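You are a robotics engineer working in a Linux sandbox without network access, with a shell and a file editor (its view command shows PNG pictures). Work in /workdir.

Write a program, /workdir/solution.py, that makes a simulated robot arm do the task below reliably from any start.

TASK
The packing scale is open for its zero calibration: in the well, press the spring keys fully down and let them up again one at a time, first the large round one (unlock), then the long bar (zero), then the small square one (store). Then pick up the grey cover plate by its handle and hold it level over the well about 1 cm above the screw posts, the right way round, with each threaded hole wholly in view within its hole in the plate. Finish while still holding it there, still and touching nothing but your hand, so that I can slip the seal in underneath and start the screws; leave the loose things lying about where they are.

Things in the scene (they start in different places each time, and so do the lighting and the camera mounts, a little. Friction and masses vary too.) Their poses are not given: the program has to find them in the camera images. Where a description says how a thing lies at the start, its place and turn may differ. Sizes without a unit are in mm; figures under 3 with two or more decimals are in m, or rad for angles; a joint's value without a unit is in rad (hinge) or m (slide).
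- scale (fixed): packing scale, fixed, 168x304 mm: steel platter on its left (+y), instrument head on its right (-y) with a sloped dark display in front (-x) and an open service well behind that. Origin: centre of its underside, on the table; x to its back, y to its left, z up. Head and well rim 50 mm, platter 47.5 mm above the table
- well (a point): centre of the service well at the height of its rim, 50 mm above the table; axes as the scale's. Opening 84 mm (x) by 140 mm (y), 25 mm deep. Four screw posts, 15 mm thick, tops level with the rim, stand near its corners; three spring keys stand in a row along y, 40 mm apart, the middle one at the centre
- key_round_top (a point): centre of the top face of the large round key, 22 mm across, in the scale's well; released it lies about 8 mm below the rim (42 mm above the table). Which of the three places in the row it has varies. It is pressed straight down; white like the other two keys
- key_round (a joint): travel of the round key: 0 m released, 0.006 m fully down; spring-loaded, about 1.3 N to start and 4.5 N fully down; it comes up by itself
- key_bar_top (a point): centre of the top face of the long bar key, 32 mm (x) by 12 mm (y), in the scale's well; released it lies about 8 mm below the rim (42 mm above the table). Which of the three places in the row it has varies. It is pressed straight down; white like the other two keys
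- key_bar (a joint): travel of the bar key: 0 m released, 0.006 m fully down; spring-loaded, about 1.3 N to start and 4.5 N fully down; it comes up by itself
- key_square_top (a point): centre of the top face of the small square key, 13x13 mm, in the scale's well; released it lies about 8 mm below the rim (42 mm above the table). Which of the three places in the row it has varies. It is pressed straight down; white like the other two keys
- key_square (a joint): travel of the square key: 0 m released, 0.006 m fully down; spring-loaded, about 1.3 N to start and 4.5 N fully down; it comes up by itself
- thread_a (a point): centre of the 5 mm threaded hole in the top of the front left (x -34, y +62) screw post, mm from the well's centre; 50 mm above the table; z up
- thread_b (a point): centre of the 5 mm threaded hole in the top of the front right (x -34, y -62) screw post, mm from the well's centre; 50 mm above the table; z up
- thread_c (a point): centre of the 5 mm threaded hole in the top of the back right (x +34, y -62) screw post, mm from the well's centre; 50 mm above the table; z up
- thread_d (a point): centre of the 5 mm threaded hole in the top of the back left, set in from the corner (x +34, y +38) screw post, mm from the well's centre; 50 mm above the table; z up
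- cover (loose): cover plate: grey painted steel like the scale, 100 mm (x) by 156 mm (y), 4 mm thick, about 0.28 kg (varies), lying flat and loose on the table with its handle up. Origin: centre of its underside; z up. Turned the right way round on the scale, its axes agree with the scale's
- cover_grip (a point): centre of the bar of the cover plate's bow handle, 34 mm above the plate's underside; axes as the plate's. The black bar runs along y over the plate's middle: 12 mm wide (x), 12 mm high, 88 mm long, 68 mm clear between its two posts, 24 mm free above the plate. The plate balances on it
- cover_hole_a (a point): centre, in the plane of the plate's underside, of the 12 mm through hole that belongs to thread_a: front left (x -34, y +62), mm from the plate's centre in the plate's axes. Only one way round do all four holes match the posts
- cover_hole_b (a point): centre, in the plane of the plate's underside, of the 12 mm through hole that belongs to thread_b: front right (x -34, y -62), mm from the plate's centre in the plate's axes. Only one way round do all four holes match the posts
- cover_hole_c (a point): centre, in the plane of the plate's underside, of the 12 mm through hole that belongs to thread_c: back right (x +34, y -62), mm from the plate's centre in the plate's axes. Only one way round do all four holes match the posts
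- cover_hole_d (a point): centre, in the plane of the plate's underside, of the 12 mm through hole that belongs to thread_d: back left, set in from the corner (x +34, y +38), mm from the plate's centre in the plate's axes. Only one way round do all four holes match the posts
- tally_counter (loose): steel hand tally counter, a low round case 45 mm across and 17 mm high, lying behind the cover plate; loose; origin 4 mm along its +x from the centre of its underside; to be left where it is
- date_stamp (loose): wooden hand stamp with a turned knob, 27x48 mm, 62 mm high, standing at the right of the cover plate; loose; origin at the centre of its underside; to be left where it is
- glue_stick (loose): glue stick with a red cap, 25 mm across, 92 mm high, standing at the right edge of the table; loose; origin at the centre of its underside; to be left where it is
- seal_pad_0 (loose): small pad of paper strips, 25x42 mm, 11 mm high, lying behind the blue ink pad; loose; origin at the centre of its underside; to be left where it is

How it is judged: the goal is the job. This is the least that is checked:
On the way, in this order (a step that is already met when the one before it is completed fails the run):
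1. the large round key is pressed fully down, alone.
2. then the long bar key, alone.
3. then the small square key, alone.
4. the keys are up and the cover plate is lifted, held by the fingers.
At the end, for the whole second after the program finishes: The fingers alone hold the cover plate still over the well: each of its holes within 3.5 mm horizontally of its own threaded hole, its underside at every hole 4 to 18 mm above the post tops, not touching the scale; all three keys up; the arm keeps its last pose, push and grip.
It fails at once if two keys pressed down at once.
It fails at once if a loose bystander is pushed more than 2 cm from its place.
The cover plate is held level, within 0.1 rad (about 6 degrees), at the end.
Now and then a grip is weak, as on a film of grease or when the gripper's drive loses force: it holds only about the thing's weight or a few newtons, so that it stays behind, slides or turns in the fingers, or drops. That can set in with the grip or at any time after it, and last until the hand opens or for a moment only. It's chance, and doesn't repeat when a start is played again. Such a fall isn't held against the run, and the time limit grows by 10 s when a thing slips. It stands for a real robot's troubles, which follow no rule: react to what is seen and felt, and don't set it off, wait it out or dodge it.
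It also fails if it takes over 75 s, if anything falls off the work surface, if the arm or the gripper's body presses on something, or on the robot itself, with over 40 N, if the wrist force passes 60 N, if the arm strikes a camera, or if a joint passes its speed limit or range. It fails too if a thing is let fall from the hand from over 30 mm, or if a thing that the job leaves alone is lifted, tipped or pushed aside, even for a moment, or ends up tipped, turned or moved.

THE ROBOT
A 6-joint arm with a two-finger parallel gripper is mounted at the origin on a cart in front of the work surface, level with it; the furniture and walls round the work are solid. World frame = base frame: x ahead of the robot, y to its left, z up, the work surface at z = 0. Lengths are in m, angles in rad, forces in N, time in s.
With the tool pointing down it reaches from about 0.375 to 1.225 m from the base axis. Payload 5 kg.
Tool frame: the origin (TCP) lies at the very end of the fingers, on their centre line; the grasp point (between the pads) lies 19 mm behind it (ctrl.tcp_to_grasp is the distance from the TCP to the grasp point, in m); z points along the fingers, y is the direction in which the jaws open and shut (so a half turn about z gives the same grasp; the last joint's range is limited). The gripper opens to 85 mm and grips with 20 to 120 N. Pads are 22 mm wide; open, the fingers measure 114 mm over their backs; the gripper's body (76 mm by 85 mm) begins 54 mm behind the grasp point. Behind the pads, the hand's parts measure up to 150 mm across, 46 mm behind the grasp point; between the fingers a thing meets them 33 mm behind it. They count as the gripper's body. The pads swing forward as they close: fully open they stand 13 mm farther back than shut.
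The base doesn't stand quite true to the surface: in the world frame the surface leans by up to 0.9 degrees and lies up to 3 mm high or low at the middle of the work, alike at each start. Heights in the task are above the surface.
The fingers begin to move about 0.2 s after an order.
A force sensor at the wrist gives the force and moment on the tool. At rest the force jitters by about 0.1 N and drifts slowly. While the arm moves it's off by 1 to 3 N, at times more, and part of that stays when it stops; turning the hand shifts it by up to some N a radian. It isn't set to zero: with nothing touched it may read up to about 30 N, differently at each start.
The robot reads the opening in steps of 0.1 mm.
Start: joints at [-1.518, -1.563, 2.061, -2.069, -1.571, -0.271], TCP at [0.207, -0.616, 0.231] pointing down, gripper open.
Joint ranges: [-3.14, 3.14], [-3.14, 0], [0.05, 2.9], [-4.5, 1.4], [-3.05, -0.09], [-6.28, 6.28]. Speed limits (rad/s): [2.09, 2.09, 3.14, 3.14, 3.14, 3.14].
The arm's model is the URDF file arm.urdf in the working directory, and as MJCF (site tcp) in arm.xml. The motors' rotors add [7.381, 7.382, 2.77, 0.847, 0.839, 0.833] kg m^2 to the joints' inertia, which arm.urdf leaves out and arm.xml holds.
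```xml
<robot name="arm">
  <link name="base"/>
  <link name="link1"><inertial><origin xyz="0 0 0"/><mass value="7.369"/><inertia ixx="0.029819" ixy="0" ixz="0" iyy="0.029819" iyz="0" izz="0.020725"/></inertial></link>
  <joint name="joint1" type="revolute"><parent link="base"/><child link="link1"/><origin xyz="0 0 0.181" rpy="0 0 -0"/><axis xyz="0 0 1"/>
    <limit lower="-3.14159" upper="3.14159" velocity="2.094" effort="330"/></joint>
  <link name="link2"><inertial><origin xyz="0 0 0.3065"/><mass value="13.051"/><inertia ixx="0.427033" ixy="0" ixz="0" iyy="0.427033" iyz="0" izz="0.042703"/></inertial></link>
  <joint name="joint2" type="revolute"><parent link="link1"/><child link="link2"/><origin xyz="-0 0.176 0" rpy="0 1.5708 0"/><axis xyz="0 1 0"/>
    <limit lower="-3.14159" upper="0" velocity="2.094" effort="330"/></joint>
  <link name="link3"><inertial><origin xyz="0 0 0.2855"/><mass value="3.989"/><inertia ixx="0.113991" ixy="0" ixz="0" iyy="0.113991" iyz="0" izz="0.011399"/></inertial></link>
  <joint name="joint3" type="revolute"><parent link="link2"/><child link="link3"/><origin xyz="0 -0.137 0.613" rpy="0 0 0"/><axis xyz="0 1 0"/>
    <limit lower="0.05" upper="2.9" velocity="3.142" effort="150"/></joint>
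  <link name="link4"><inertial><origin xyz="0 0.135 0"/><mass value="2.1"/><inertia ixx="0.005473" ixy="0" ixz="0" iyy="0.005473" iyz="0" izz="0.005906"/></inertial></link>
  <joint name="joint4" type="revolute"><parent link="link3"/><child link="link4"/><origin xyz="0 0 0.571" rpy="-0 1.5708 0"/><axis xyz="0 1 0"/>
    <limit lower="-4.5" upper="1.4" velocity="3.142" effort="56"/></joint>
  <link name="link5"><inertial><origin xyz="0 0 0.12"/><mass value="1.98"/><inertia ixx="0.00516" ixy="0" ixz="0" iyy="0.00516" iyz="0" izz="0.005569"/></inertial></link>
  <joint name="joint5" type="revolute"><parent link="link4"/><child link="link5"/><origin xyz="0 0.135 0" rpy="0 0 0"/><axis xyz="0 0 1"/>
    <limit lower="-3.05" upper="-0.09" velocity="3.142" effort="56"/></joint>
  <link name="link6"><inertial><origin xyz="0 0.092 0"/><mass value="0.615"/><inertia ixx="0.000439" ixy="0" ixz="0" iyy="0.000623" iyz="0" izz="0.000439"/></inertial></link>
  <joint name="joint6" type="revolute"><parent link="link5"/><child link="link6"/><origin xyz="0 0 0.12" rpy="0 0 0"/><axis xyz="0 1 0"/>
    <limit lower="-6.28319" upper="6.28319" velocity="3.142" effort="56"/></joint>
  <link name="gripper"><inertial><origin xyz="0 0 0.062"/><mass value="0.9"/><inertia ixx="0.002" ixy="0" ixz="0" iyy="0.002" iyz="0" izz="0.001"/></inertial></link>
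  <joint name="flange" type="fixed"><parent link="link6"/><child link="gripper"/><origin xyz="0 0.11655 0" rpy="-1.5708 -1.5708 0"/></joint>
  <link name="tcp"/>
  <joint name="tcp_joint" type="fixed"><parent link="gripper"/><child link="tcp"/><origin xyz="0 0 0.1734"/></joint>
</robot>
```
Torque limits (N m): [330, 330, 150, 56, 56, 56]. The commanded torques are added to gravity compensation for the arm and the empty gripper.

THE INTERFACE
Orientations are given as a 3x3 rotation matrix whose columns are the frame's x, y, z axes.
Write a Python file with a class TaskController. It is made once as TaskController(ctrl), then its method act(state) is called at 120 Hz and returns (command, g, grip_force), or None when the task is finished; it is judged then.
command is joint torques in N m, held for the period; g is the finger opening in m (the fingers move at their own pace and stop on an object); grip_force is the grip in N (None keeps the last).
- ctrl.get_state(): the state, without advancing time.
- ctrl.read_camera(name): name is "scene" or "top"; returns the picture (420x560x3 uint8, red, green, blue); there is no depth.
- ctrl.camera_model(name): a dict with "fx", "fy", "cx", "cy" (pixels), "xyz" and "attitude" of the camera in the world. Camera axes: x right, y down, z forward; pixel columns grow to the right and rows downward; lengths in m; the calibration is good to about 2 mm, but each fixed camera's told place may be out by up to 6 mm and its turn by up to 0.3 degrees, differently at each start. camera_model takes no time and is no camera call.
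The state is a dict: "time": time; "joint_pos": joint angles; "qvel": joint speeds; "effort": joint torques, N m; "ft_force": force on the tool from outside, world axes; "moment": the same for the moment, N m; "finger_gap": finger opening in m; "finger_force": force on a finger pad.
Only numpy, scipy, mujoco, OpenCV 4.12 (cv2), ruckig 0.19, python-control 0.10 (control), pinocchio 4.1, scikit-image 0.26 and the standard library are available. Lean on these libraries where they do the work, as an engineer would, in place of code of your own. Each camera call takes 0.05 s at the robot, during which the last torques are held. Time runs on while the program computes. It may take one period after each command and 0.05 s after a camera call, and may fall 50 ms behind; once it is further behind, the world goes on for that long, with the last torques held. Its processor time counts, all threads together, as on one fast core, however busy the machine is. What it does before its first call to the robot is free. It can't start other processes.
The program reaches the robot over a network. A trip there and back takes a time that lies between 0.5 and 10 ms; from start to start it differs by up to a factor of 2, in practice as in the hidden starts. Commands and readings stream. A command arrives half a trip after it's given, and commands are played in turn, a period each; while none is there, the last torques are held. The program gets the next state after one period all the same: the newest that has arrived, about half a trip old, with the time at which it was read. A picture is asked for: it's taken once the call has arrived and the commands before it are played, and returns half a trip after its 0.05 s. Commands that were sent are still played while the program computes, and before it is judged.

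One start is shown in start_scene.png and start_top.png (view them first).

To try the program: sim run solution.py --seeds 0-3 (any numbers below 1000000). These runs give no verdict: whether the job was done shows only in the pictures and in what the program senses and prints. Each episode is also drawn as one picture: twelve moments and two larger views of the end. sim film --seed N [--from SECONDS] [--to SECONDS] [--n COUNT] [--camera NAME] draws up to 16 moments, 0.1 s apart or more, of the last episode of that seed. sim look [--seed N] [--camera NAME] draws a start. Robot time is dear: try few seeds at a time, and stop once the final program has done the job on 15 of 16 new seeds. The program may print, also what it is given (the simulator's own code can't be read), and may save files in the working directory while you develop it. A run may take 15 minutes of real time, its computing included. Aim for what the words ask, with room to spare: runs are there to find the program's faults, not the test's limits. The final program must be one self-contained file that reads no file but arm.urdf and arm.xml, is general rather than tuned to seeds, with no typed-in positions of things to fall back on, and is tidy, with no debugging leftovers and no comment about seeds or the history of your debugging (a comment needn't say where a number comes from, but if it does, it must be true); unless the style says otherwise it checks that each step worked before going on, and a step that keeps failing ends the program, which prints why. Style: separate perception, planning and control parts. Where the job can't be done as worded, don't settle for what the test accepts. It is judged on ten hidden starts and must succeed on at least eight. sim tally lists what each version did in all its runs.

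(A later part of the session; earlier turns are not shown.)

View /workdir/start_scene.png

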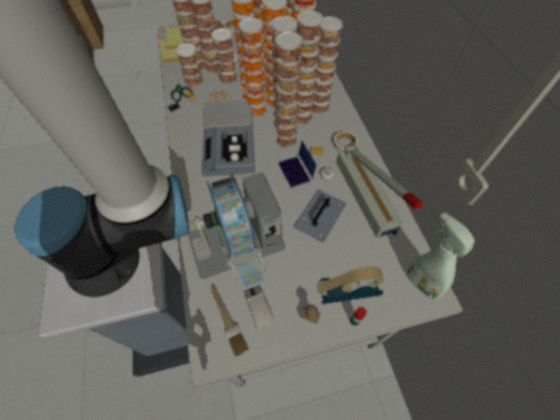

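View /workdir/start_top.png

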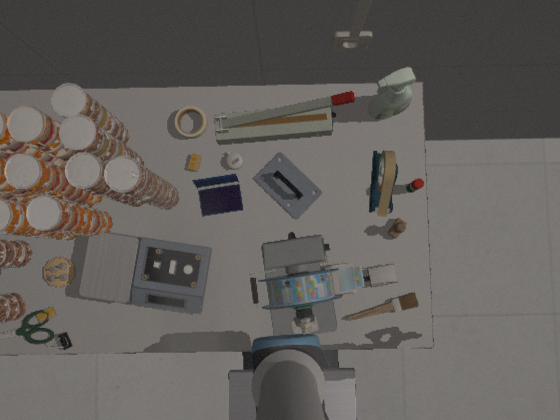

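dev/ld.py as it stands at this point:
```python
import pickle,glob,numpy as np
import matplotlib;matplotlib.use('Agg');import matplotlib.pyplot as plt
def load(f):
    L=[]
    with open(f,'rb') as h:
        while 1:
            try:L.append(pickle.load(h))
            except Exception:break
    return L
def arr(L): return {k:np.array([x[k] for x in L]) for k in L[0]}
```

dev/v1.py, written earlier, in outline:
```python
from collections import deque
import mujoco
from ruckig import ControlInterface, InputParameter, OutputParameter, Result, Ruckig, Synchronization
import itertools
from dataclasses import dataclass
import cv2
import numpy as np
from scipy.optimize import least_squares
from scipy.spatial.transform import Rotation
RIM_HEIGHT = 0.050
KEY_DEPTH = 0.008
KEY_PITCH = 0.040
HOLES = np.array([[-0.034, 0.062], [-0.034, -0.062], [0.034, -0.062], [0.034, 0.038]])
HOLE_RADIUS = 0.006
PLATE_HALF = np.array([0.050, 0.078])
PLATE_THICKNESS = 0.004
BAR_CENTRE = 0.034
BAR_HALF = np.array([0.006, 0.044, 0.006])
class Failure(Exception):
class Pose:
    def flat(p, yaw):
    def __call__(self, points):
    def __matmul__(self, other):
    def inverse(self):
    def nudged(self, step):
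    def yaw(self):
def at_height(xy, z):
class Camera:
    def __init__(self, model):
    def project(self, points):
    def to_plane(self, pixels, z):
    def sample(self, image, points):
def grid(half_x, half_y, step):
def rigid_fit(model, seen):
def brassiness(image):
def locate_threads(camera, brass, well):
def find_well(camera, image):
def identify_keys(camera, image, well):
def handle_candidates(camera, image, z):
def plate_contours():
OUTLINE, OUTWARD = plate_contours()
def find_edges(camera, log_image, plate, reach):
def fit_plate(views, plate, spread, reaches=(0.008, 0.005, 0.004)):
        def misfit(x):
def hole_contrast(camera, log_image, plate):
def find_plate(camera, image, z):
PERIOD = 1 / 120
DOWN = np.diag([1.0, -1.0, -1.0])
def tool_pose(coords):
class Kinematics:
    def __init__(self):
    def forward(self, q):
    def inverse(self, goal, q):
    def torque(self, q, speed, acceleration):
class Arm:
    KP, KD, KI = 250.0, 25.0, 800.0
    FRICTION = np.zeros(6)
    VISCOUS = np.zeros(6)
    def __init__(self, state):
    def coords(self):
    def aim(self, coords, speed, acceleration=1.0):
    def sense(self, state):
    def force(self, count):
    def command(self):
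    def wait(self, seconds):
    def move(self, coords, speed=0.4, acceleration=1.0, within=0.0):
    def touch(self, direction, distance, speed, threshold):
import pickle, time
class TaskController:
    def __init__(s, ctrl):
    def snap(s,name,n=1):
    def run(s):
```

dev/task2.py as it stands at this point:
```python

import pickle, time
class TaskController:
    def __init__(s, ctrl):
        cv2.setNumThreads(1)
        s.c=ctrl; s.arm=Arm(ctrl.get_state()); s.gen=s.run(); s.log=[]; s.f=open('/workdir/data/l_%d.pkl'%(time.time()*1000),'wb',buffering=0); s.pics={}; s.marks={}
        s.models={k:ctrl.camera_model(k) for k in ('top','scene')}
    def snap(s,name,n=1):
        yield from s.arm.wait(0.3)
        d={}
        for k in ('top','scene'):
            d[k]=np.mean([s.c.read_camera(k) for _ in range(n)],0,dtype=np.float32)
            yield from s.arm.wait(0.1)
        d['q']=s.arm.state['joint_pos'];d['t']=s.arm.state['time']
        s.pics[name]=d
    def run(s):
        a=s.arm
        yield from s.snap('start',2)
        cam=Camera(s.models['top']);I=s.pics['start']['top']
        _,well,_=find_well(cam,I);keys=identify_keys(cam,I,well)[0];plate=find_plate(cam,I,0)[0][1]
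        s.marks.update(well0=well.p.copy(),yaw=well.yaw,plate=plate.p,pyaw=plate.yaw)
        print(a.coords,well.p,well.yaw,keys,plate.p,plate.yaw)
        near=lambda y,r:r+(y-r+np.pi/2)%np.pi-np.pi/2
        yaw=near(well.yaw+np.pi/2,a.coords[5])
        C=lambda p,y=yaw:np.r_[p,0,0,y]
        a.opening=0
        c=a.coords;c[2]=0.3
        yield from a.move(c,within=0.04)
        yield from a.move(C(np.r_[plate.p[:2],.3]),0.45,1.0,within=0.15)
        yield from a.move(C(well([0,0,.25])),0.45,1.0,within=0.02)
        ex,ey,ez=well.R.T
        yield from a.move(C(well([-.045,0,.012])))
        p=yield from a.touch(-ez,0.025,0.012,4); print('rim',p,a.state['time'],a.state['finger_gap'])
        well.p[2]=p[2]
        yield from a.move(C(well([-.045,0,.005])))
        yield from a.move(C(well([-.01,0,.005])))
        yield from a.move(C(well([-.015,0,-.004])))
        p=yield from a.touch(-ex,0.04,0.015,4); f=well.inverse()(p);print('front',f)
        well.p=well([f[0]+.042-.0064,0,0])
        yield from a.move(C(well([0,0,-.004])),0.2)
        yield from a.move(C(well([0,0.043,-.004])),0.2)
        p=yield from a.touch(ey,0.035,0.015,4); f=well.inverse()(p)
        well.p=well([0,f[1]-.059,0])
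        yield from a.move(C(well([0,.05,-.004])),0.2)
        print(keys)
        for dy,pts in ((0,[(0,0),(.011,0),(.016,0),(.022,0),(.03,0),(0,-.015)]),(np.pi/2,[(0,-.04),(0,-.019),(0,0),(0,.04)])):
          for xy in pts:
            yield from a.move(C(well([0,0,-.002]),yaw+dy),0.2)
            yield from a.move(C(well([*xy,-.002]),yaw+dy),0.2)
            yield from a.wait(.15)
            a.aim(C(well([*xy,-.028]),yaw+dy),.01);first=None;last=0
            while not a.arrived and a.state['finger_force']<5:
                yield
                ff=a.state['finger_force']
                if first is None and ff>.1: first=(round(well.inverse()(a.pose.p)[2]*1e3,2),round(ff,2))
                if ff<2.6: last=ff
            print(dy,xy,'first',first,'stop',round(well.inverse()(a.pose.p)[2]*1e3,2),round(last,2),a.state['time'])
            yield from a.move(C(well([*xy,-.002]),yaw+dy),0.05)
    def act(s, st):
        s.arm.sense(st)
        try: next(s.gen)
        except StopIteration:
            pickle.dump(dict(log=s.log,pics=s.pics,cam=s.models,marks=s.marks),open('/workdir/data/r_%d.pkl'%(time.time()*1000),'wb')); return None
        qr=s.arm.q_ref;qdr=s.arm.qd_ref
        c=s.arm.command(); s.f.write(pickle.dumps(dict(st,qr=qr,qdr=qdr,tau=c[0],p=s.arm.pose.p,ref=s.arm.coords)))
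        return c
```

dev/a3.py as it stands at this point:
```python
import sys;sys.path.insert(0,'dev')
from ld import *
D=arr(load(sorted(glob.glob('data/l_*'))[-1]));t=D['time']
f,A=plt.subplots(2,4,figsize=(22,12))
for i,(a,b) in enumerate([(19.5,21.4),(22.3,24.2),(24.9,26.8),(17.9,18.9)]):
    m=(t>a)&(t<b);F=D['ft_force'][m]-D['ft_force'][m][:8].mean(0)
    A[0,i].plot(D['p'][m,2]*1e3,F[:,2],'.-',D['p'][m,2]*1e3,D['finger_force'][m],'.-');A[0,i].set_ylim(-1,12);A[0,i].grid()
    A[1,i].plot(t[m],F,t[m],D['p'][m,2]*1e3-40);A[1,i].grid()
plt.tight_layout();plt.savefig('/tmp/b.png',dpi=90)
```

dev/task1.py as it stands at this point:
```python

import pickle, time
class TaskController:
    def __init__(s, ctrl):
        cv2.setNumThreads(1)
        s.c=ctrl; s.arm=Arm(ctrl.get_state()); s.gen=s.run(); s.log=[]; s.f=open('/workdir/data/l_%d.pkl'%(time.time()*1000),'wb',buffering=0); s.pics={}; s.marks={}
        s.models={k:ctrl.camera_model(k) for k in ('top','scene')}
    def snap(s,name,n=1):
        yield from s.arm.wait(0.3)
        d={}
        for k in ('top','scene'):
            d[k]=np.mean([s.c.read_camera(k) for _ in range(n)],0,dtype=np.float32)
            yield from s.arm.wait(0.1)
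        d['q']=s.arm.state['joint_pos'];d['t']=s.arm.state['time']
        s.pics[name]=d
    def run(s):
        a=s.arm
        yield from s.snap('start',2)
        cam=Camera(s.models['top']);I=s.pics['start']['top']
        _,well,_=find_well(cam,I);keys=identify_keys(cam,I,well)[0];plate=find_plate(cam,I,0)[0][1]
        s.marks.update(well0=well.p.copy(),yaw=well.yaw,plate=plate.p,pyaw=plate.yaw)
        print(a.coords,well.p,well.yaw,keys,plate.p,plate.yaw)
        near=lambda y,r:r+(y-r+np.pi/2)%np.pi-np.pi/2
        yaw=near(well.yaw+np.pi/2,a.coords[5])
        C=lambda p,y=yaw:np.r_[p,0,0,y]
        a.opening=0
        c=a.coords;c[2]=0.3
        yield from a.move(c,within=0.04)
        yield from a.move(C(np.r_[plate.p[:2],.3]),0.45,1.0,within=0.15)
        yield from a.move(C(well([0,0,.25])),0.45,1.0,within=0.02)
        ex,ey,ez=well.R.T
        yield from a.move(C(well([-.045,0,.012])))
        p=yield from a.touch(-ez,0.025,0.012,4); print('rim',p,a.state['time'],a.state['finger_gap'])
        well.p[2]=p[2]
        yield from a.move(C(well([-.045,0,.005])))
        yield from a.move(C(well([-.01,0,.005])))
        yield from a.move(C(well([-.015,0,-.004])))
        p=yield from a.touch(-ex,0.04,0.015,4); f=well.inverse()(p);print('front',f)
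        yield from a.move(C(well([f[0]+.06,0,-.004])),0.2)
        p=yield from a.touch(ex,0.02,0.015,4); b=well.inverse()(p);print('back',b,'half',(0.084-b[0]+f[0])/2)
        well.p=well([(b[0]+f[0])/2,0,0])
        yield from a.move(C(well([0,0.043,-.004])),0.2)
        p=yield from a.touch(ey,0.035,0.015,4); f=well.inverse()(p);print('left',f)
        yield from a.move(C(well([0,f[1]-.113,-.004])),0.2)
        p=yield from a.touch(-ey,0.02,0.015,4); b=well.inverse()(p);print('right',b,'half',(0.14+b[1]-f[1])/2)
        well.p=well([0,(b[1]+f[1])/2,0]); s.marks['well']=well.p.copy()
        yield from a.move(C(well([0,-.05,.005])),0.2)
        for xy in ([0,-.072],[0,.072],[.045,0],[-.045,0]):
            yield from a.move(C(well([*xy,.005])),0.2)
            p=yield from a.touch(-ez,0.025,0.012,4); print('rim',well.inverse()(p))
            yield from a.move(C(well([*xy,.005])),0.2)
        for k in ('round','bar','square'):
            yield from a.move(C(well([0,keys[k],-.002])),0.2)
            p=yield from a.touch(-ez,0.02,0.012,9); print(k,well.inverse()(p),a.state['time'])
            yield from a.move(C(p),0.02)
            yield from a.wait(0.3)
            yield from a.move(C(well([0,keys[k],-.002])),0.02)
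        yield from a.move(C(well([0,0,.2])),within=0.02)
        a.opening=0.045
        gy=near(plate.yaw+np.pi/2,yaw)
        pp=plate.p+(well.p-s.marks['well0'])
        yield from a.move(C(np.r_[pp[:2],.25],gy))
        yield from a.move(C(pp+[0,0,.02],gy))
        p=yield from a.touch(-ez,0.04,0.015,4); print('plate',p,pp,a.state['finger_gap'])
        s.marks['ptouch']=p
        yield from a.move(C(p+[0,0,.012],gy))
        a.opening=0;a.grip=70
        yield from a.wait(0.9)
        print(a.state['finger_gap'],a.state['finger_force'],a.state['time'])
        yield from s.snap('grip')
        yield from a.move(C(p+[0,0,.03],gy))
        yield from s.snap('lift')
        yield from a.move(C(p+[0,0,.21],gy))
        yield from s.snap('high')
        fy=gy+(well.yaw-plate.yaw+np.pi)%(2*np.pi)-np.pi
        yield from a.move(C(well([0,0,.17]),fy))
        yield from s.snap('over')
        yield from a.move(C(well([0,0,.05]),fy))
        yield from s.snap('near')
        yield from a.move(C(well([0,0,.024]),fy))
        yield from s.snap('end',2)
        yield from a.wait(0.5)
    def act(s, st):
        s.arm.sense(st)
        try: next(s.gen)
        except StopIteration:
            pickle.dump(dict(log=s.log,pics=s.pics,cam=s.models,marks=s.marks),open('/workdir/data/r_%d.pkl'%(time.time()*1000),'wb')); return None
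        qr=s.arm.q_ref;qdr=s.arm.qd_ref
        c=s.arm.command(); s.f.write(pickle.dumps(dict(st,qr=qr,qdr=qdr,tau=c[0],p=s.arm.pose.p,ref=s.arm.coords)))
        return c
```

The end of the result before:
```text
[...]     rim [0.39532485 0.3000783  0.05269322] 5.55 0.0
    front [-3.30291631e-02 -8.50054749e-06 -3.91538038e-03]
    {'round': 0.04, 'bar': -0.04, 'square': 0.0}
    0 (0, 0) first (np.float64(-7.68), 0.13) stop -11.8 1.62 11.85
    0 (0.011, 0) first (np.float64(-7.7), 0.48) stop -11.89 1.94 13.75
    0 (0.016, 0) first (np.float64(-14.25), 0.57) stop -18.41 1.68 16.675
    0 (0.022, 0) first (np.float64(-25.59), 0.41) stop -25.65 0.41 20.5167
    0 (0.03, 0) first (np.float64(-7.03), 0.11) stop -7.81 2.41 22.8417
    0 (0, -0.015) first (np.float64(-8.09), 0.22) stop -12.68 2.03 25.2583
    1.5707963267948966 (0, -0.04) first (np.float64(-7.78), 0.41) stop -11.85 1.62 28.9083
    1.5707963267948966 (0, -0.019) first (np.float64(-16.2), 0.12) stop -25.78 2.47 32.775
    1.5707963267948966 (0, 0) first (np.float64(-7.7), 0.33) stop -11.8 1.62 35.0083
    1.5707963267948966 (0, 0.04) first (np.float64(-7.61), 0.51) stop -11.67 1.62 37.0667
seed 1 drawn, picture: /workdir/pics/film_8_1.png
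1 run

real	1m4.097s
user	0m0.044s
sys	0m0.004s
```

```bash
cd /workdir; python - <<'E'
s=open('dev/task2.py').read()
a=s.index("        for dy,pts in");b=s.index("          for xy in pts")
s=s[:a]+"        for dy,pts in ((0,[(-.018,-.04),(-.013,-.04),(.018,-.04),(-.014,.04),(0,.021),(0,-.014),(0,.014),(0,-.026)]),):\n"+s[b:]
s=s.replace("-.028]","-.017]")
open('dev/task2.py','w').write(s)
E
cat dev/hdr.py dev/perc.py dev/ctl.py dev/task2.py > dev/v2.py; time sim run dev/v2.py --seeds 1
cat > dev/a3.py <<'E'
import sys;sys.path.insert(0,'dev')
from ld import *
from scipy.signal import find_peaks
D=arr(load(sorted(glob.glob('data/l_*'))[-1]));t=D['time'];z=D['p'][:,2]*1e3-52.7
f,A=plt.subplots(2,4,figsize=(22,12))
for ax,i in zip(A.flat,find_peaks(-z,height=9,distance=100)[0]):
    m=slice(i-150,i+1);F=D['ft_force'][m]-D['ft_force'][m][:20].mean(0)
    ax.plot(z[m],F[:,2],'.-',z[m],2*D['finger_force'][m],'.-');ax.set_ylim(-1,10);ax.grid()
plt.tight_layout();plt.savefig('/tmp/b.png',dpi=80)
E
python dev/a3.py
```

View /tmp/b.png

```text
seed 1: ran (31.7 s, 0.07 s of it while the program computed)
  peaks (forces smoothed over 0.04 s; joint_speed as a share of its limit): {'wrist_N': 20.39, 'joint_speed': 0.5}
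  printed:
    [ 0.20678159 -0.61570837  0.23054669  0.          0.         -1.24699513] [0.43951519 0.3080635  0.05      ] 0.17911279918558123 {'round': 0.04, 'bar': -0.04, 'square': 0.0} [ 6.29726072e-01 -1.29819240e-02  8.33676958e-07] 2.3141479077531897
    rim [0.39532784 0.30007428 0.0526912 ] 5.5667 0.0
    front [-3.30336812e-02 -8.83429295e-06 -3.91706650e-03]
    {'round': 0.04, 'bar': -0.04, 'square': 0.0}
    0 (-0.018, -0.04) first (np.float64(-7.92), 0.58) stop -12.04 1.62 12.4083
    0 (-0.013, -0.04) first (np.float64(-7.84), 0.28) stop -11.93 1.63 15.025
    0 (0.018, -0.04) first (np.float64(-7.77), 0.61) stop -11.88 1.71 17.6083
    0 (-0.014, 0.04) first (np.float64(-7.69), 0.46) stop -11.86 2.5 20.1667
    0 (0, 0.021) first (np.float64(-7.7), 0.11) stop -12.97 2.47 22.7917
    0 (0, -0.014) first (np.float64(-7.75), 0.46) stop -12.02 1.8 25.1667
    0 (0, 0.014) first (np.float64(-7.77), 0.63) stop -12.07 2.59 27.475
    0 (0, -0.026) first (np.float64(-7.94), 0.16) stop -12.84 2.57 29.9917
seed 1 drawn, picture: /workdir/pics/film_9_1.png
1 run

real	0m54.428s
user	0m0.048s
sys	0m0.004s
```

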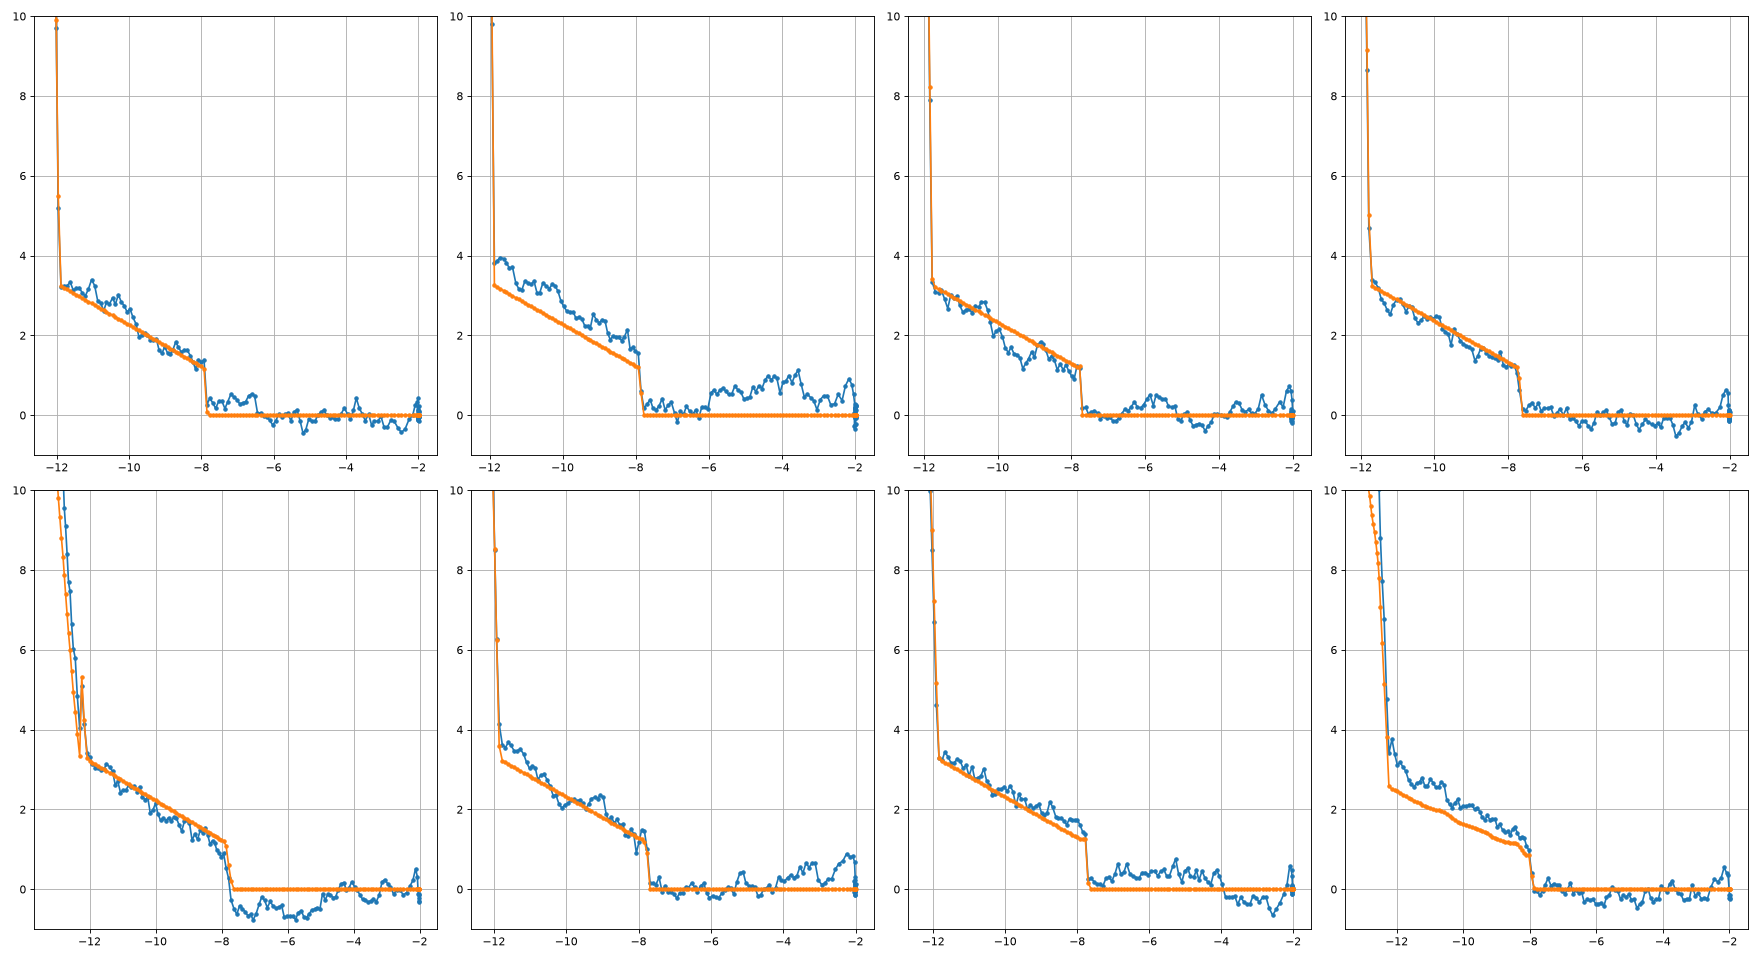

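```bash
cd /workdir; python - <<'E'
s=open('dev/task2.py').read()
a=s.index("        for dy,pts in");b=s.index("    def act")
s=s[:a]+'''        for k in ('round','bar','square'):
            yield from a.move(C(well([0,keys[k],-.005])),0.2)
            yield from a.wait(.15)
            a.aim(C(well([0,keys[k],-.02])),.004)
            while not a.arrived and a.state['finger_force']<3: yield
            yield from a.move(a.coords,.01)
            t0=a.state['time']
            while a.state['time']-t0<2.0:
                a.aim(C(well([0,keys[k],well.inverse()(a.pose.p)[2]-np.clip((16-a.state['finger_force'])*3e-5,-3e-4,3e-4)])),.01)
                yield
            print(k,well.inverse()(a.pose.p),a.state['finger_force'])
            yield from a.move(C(well([0,keys[k],-.005])),0.02)
'''+s[b:]
open('dev/task2.py','w').write(s)
E
cat dev/hdr.py dev/perc.py dev/ctl.py dev/task2.py > dev/v2.py; time sim run dev/v2.py --seeds 2
cat > dev/a3.py <<'E'
import sys;sys.path.insert(0,'dev')
from ld import *
D=arr(load(sorted(glob.glob('data/l_*'))[-1]));t=D['time'];z=D['p'][:,2]*1e3
f,A=plt.subplots(1,3,figsize=(22,10));m=t>10
A[0].plot(z[m],2*D['finger_force'][m],'.-');A[0].grid();A[1].plot(t[m],D['ft_force'][m]-D['ft_force'][0],t[m],2*D['finger_force'][m]);A[2].plot(t[m],z[m]);A[2].grid()
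plt.tight_layout();plt.savefig('/tmp/b.png',dpi=80)
E
python dev/a3.py
```

View /tmp/b.png

```text
seed 2: ran (27.27 s, 0.06 s of it while the program computed)
  peaks (forces smoothed over 0.04 s; joint_speed as a share of its limit): {'wrist_N': 33.45, 'joint_speed': 0.5}
  printed:
    [ 0.20678452 -0.61570299  0.23054346  0.          0.         -1.24699182] [0.4163359  0.23670566 0.05      ] -0.16439460985791127 {'round': 0.0, 'bar': -0.04, 'square': 0.04} [ 6.65492040e-01 -1.12514804e-02 -3.48090022e-06] -0.13414423124443073
    rim [0.37198803 0.24408435 0.05235771] 5.6917 0.0
    front [-4.00179754e-02  7.23566777e-06 -3.94849882e-03]
    {'round': 0.0, 'bar': -0.04, 'square': 0.04}
    round [ 2.21162256e-04  4.31922696e-05 -1.18166895e-02] 13.542309792683227
    bar [ 0.00026494 -0.03995514 -0.0120184 ] 16.006722450256348
    square [ 0.00031264  0.04009518 -0.01175517] 17.06166610121727
seed 2 drawn, picture: /workdir/pics/film_10_2.png
1 run

real	0m53.762s
user	0m0.041s
sys	0m0.011s
```

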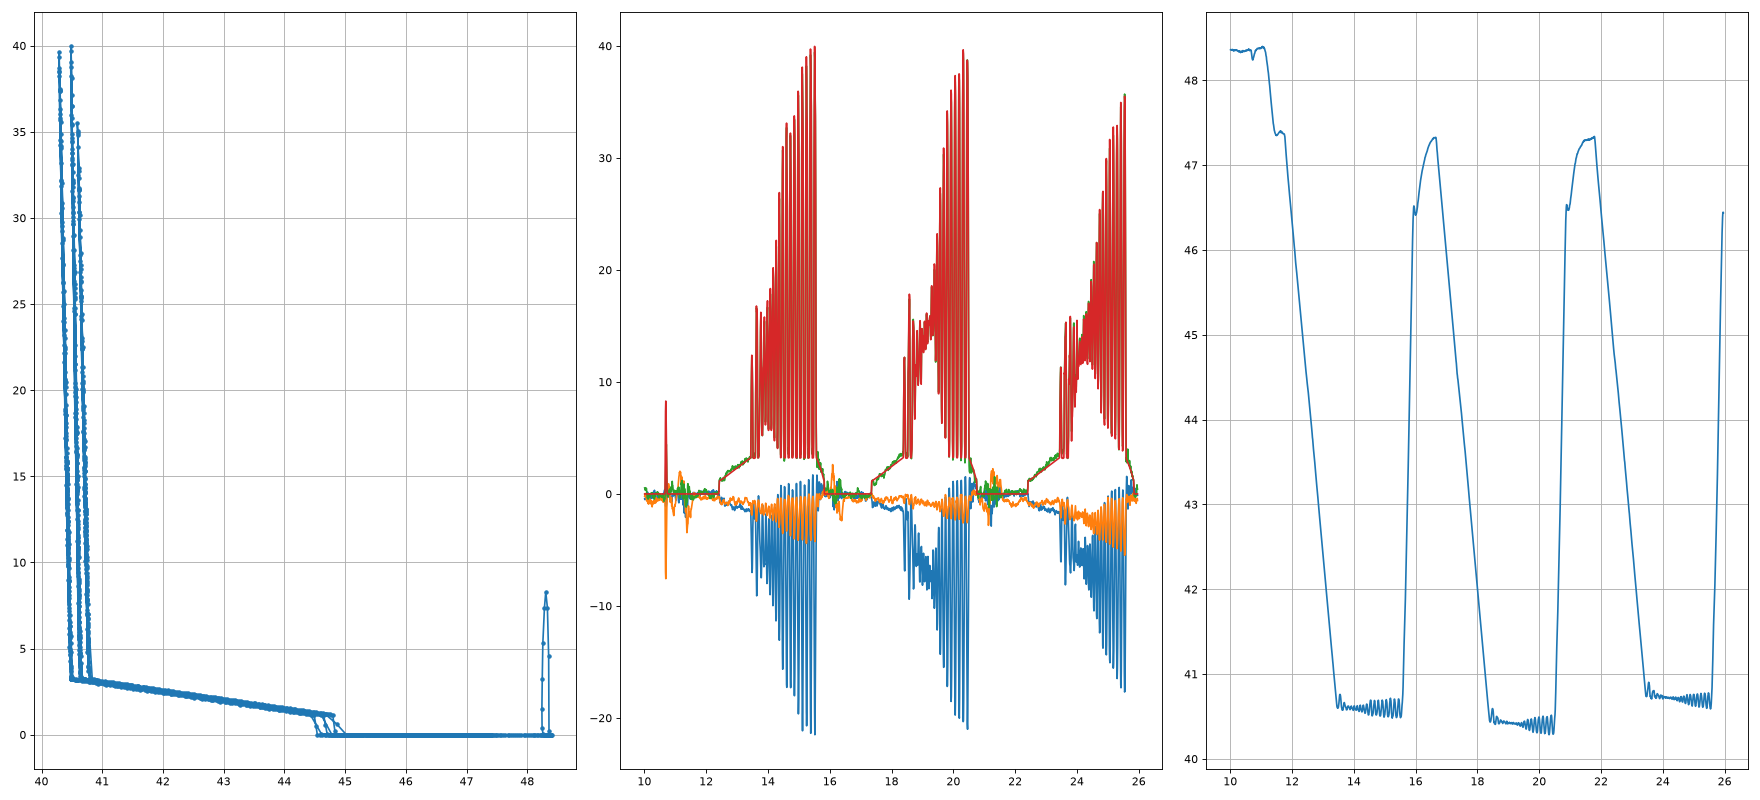

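```bash
cd /workdir; python - <<'E'
s=open('dev/task2.py').read()
a=s.index("        for k in ('round'");b=s.index("    def act")
s=s[:a]+'''        yield from a.move(C(well([0,0,.02])),0.2)
        for k in ('round','bar'):
            ang=-0.45
            Rl=cv2.Rodrigues(ex*ang)[0]
            low=min((Rl@(ey*sg*.0108) for sg in (1,-1)),key=lambda v:v[2])
            T=lambda z:np.r_[well([0,keys[k],z])-low,ex[:2]*ang,yaw]
            yield from a.move(T(.01),0.2)
            yield from a.move(T(-.004),0.1)
            yield from a.wait(.15)
            a.aim(T(-.02),.006)
            F0=a.force(8)
            while not a.arrived and (a.force(2)-F0)[2]<9: yield
            print(k,well.inverse()(a.pose.p+low),a.state['finger_force'])
            yield from a.move(T(.01),0.05)
'''+s[b:]
open('dev/task2.py','w').write(s)
E
cat dev/hdr.py dev/perc.py dev/ctl.py dev/task2.py > dev/v2.py; time sim run dev/v2.py --seeds 1; sed -i 's/m=t>10/m=(t>12)\&(z<60)/' dev/a3.py; python dev/a3.py
```

View /tmp/b.png

```text
seed 1: ran (18.92 s)
  peaks (forces smoothed over 0.04 s; joint_speed as a share of its limit): {'wrist_N': 20.54, 'joint_speed': 0.5}
  printed:
    [ 0.20678159 -0.61570837  0.23054669  0.          0.         -1.24699513] [0.43951519 0.3080635  0.05      ] 0.17911279918558123 {'round': 0.04, 'bar': -0.04, 'square': 0.0} [ 6.29726072e-01 -1.29819240e-02  8.33676958e-07] 2.3141479077531897
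    rim [0.39533129 0.30007831 0.05270051] 5.5 0.0
    front [-3.30020799e-02 -3.33867635e-06 -3.96269299e-03]
    {'round': 0.04, 'bar': -0.04, 'square': 0.0}
    round [ 0.00020549  0.03998901 -0.01313287] 4.532222896814346
    bar [ 0.00019669 -0.04002615 -0.01331507] 4.5586541667580605
seed 1 drawn, picture: /workdir/pics/film_11_1.png
1 run

real	0m33.140s
user	0m0.044s
sys	0m0.004s
```

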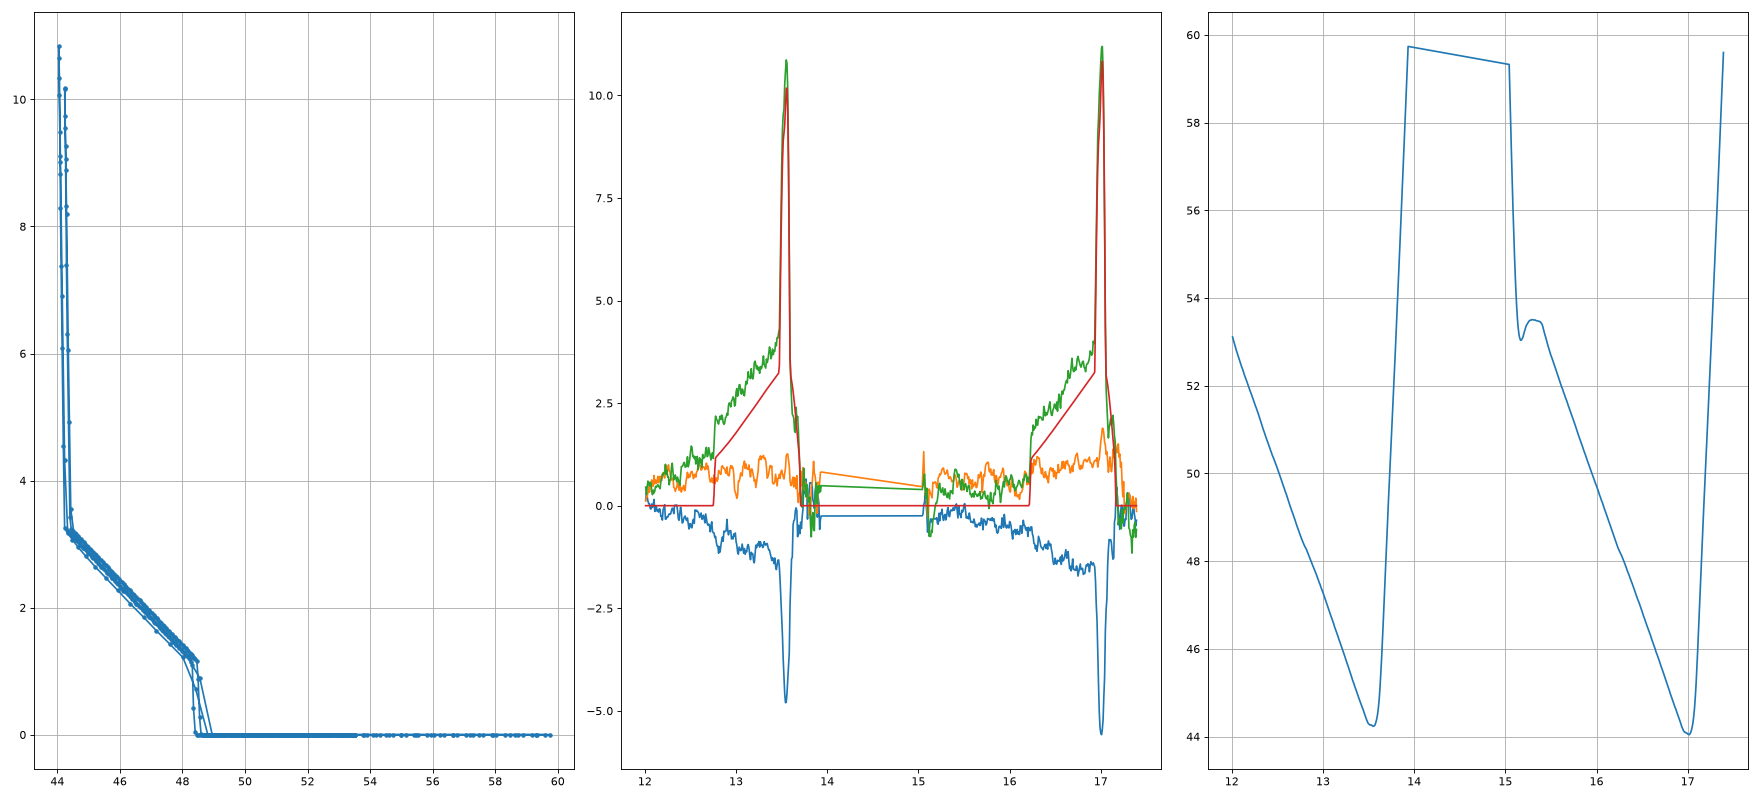

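```bash
cd /workdir; time (for s in $(seq 36 99); do sim look --seed $s --camera top >/dev/null; done); ls -t pics | head -1
cat > dev/tri.py <<'E'
import sys;sys.path.insert(0,'dev')
from v1 import *
import glob
d=pickle.load(open(sorted(glob.glob('data/p_*'))[1],'rb'))
T,S=Camera(d['cam']['top']),Camera(d['cam']['scene'])
def tri(a,b):
    a=(np.array(a)+.5)/3-.5+[100,60];b=(np.array(b)-[960,0]+.5)/3-.5+[140,20]
    f=least_squares(lambda p:np.r_[T.project(p)-a,S.project(p)-b],[.5,0,.1]);return f.x.round(3),f.fun.round(1)
print('box back-left',tri((469,521),(1283,475)),'back-right',tri((652,487),(1343,603)),'front-left',tri((480,590),(1222,492)))
print('roller',tri((441,620),(1183,497)),tri((451,696),(1128,520)))
print('cup top',tri((50,313),(1341,62)),'lever',tri((745,72),(1765,555)))
print('plate holes',tri((549,245),(1547,575)),tri((648,348),(1488,672)))
print('flange tips',tri((430,630),(1190,487)),tri((470,708),(1108,505)))
E
python dev/tri.py
```

```text
look_107.png
box back-left (array([0.464, 0.07 , 0.164]), array([ 0.1, -1.9, -2.1,  0.4])) back-right (array([ 0.483, -0.069,  0.166]), array([ 0. , -0.4, -0.4,  0.1])) front-left (array([0.411, 0.062, 0.17 ]), array([ 0. , -1.6, -1.7,  0.3]))
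roller (array([0.383, 0.094, 0.134]), array([-0. ,  0.3,  0.4, -0.1])) (array([0.328, 0.088, 0.129]), array([-0.1, -1.3, -1.4,  0.3]))
cup top (array([0.596, 0.323, 0.364]), array([ 0.2, -1. , -1.3,  0.2])) lever (array([ 0.791, -0.144,  0.207]), array([ 1.1, -2.4, -2.6,  0.1]))
plate holes (array([ 0.703,  0.003, -0.007]), array([ 0.4, -1.4, -1.6,  0.2])) (array([ 0.611, -0.081, -0.008]), array([ 0.3, -1.2, -1.3,  0.2]))
flange tips (array([0.383, 0.102, 0.135]), array([ 0. , -2.6, -2.9,  0.6])) (array([0.322, 0.071, 0.177]), array([-0. , -0.5, -0.6,  0.1]))

real	5m28.521s
user	0m2.839s
sys	0m0.781s
```

```bash
cd /workdir; cat > dev/clr.py <<'E'
import sys;sys.path.insert(0,'dev')
from v1 import *
import glob
d=pickle.load(open(sorted(glob.glob('data/p_*'))[1],'rb'))
T=Camera(d['cam']['top']);ref=np.mean(d['top'],0).astype('f')
up=lambda I:cv2.resize(np.log(I.mean(2)+10),None,fx=1,fy=1)
L=up(ref);res=[]
mask=np.zeros(L.shape,'u1');mask[228:300,250:335]=1
px=(np.array([[469,521],[652,487],[660,560],[480,590],[557,483],[441,620],[451,696]])+.5)/3-.5+[100,60]
for i,seed in [(2*k+1,k) for k in range(6)]+[(k+8,k) for k in range(6,100)]:
    I=np.ascontiguousarray(cv2.imread(f'pics/look_{i}.png')[...,::-1],'f');J=up(I)
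    r=cv2.matchTemplate(I[200:330,210:370],ref[235:300,255:335],cv2.TM_CCOEFF_NORMED);_,_,_,(x,y)=cv2.minMaxLoc(r)
    W=np.float32([[1,0,x+210],[0,1,y+200]])
    try:_,W=cv2.findTransformECC(I[...,2][:].copy()*0+0 if 0 else ref[235:300,255:335,2].copy(),I[...,2].copy(),W,cv2.MOTION_EUCLIDEAN)
    except Exception: pass
    q=(px-[255,235])@W[:,:2].T+W[:,2]
    box=T.to_plane(q[:4],.175)[:,:2];knob=T.to_plane(q[4],.13)[:2]
    try:
        h=find_plate(T,I,0);pl=h[0][1];_,w,_=find_well(T,I);k=identify_keys(T,I,w)
    except Exception as e: print(seed,e);continue
    g=pl(at_height(grid(.064,.016,.002).reshape(-1,2),0))[:,:2]
    dist=min(-cv2.pointPolygonTest((box*1e3).astype('f'),tuple(p*1e3),True) for p in g)
    res.append((round(dist,1),seed,round(np.linalg.norm(g-knob,axis=1).min()*1e3),pl.p[:2].round(3).tolist(),round(np.degrees(pl.yaw)),round(float(h[0][0]),2),w.p[:2].round(3).tolist(),round(np.degrees(w.yaw))))
    if h[0][0]<.6 or k[2]<.2 or h[0][2].sum()-h[0][3].sum()<.12: print('weak',seed,h[0][0],h[0][2],h[0][3],k)
res.sort()
for r in res[:16]:print(r)
W=np.array([r[6]+[r[7]] for r in res]);P=np.array([r[3] for r in res]);print(W.min(0),W.max(0),P.min(0),P.max(0))
print(sorted([(r[6][1],r[6][0],r[1]) for r in res])[:5],sorted([(round(np.hypot(r[6][0]-.6,r[6][1]-.325),3),r[1]) for r in res])[:5],sorted([(-r[3][0],r[1]) for r in res])[:5])
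E
python dev/clr.py
```

```text
weak 0 0.55 [0.25163972 0.2573835  0.2662699  0.24689844] [0.2662699  0.00304351 0.25163972 0.02039731] ({'round': 0.0, 'bar': 0.04, 'square': -0.04}, np.float64(0.957931066977969), np.float64(0.34567105478173543))
weak 3 0.5 [0.28478348 0.17759497 0.18720554 0.26897195] [0.18720554 0.00602885 0.28478348 0.00195969] ({'round': -0.04, 'bar': 0.0, 'square': 0.04}, np.float64(0.9080269802918763), np.float64(0.27643881163566597))
weak 25 0.7166666666666667 [0.11879561 0.0537374  0.07107966 0.06238212] [0.07107966 0.04849236 0.11879561 0.01907784] ({'round': 0.0, 'bar': -0.04, 'square': 0.04}, np.float64(0.9586837283444541), np.float64(0.3630949673794399))
weak 28 0.5833333333333334 [0.16183567 0.24695063 0.3257536  0.27556363] [0.3257536  0.0095508  0.16183567 0.00776285] ({'round': -0.04, 'bar': 0.0, 'square': 0.04}, np.float64(0.9359603370766763), np.float64(0.33899888343962115))
weak 31 0.5666666666666667 [0.1377758  0.14999776 0.11446328 0.2573779 ] [0.11446328 0.0079859  0.1377758  0.01018836] ({'round': -0.04, 'bar': 0.0, 'square': 0.04}, np.float64(0.9297610677073054), np.float64(0.39668039574501934))
weak 42 0.5 [0.19327362 0.17599314 0.08063648 0.06465246] [0.08063648 0.01259119 0.19327362 0.01763215] ({'round': 0.04, 'bar': 0.0, 'square': -0.04}, np.float64(0.9761372336908152), np.float64(0.3913101677725881))
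weak 75 0.55 [0.14097294 0.15455562 0.11218195 0.0596794 ] [0.11218195 0.00828098 0.14097294 0.01950168] ({'round': 0.0, 'bar': -0.04, 'square': 0.04}, np.float64(0.9250503734072728), np.float64(0.3180028852353196))
(-14.5, 91, 56, [0.523, -0.067], 169, 0.7, [0.444, 0.213], 0)
(-13.0, 6, 53, [0.521, -0.081], -16, 0.87, [0.43, 0.243], -5)
(-9.4, 70, 8, [0.522, -0.021], -14, 0.75, [0.436, 0.284], 8)
(-9.0, 94, 46, [0.53, -0.098], 159, 0.98, [0.413, 0.262], -12)
(-7.3, 71, 1, [0.534, -0.018], 176, 0.8, [0.424, 0.237], 1)
(-6.4, 81, 54, [0.512, -0.125], -67, 0.87, [0.427, 0.221], 2)
(-1.1, 33, 45, [0.509, -0.093], -14, 0.83, [0.385, 0.242], -7)
(-0.6, 66, 6, [0.523, -0.025], -173, 0.9, [0.434, 0.262], 2)
(10.3, 12, 15, [0.541, -0.04], 168, 0.77, [0.408, 0.297], -10)
(14.4, 24, 24, [0.552, -0.056], -179, 0.78, [0.411, 0.243], -1)
(16.9, 98, 41, [0.535, -0.093], -31, 0.73, [0.407, 0.268], -4)
(19.2, 57, 20, [0.531, -0.068], -31, 0.92, [0.404, 0.232], -5)
(24.6, 23, 56, [0.562, -0.034], -158, 0.95, [0.43, 0.281], -11)
(27.0, 86, 51, [0.566, -0.053], -161, 0.87, [0.407, 0.268], -6)
(27.2, 96, 22, [0.568, -0.031], 173, 0.95, [0.443, 0.279], -3)
(27.8, 51, 23, [0.565, -0.022], 164, 0.85, [0.441, 0.255], -9)
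[  0.369   0.186 -13.   ] [ 0.453  0.31  10.   ] [ 0.509 -0.13 ] [0.643 0.037]
[(0.186, 0.404, 22), (0.186, 0.425, 44), (0.187, 0.403, 36), (0.192, 0.403, 29), (0.192, 0.423, 92)] [(np.float64(0.15), 82), (np.float64(0.153), 76), (np.float64(0.161), 1), (np.float64(0.164), 96), (np.float64(0.169), 70)] [(-0.643, 2), (-0.642, 92), (-0.641, 61), (-0.641, 63), (-0.64, 83)]
```

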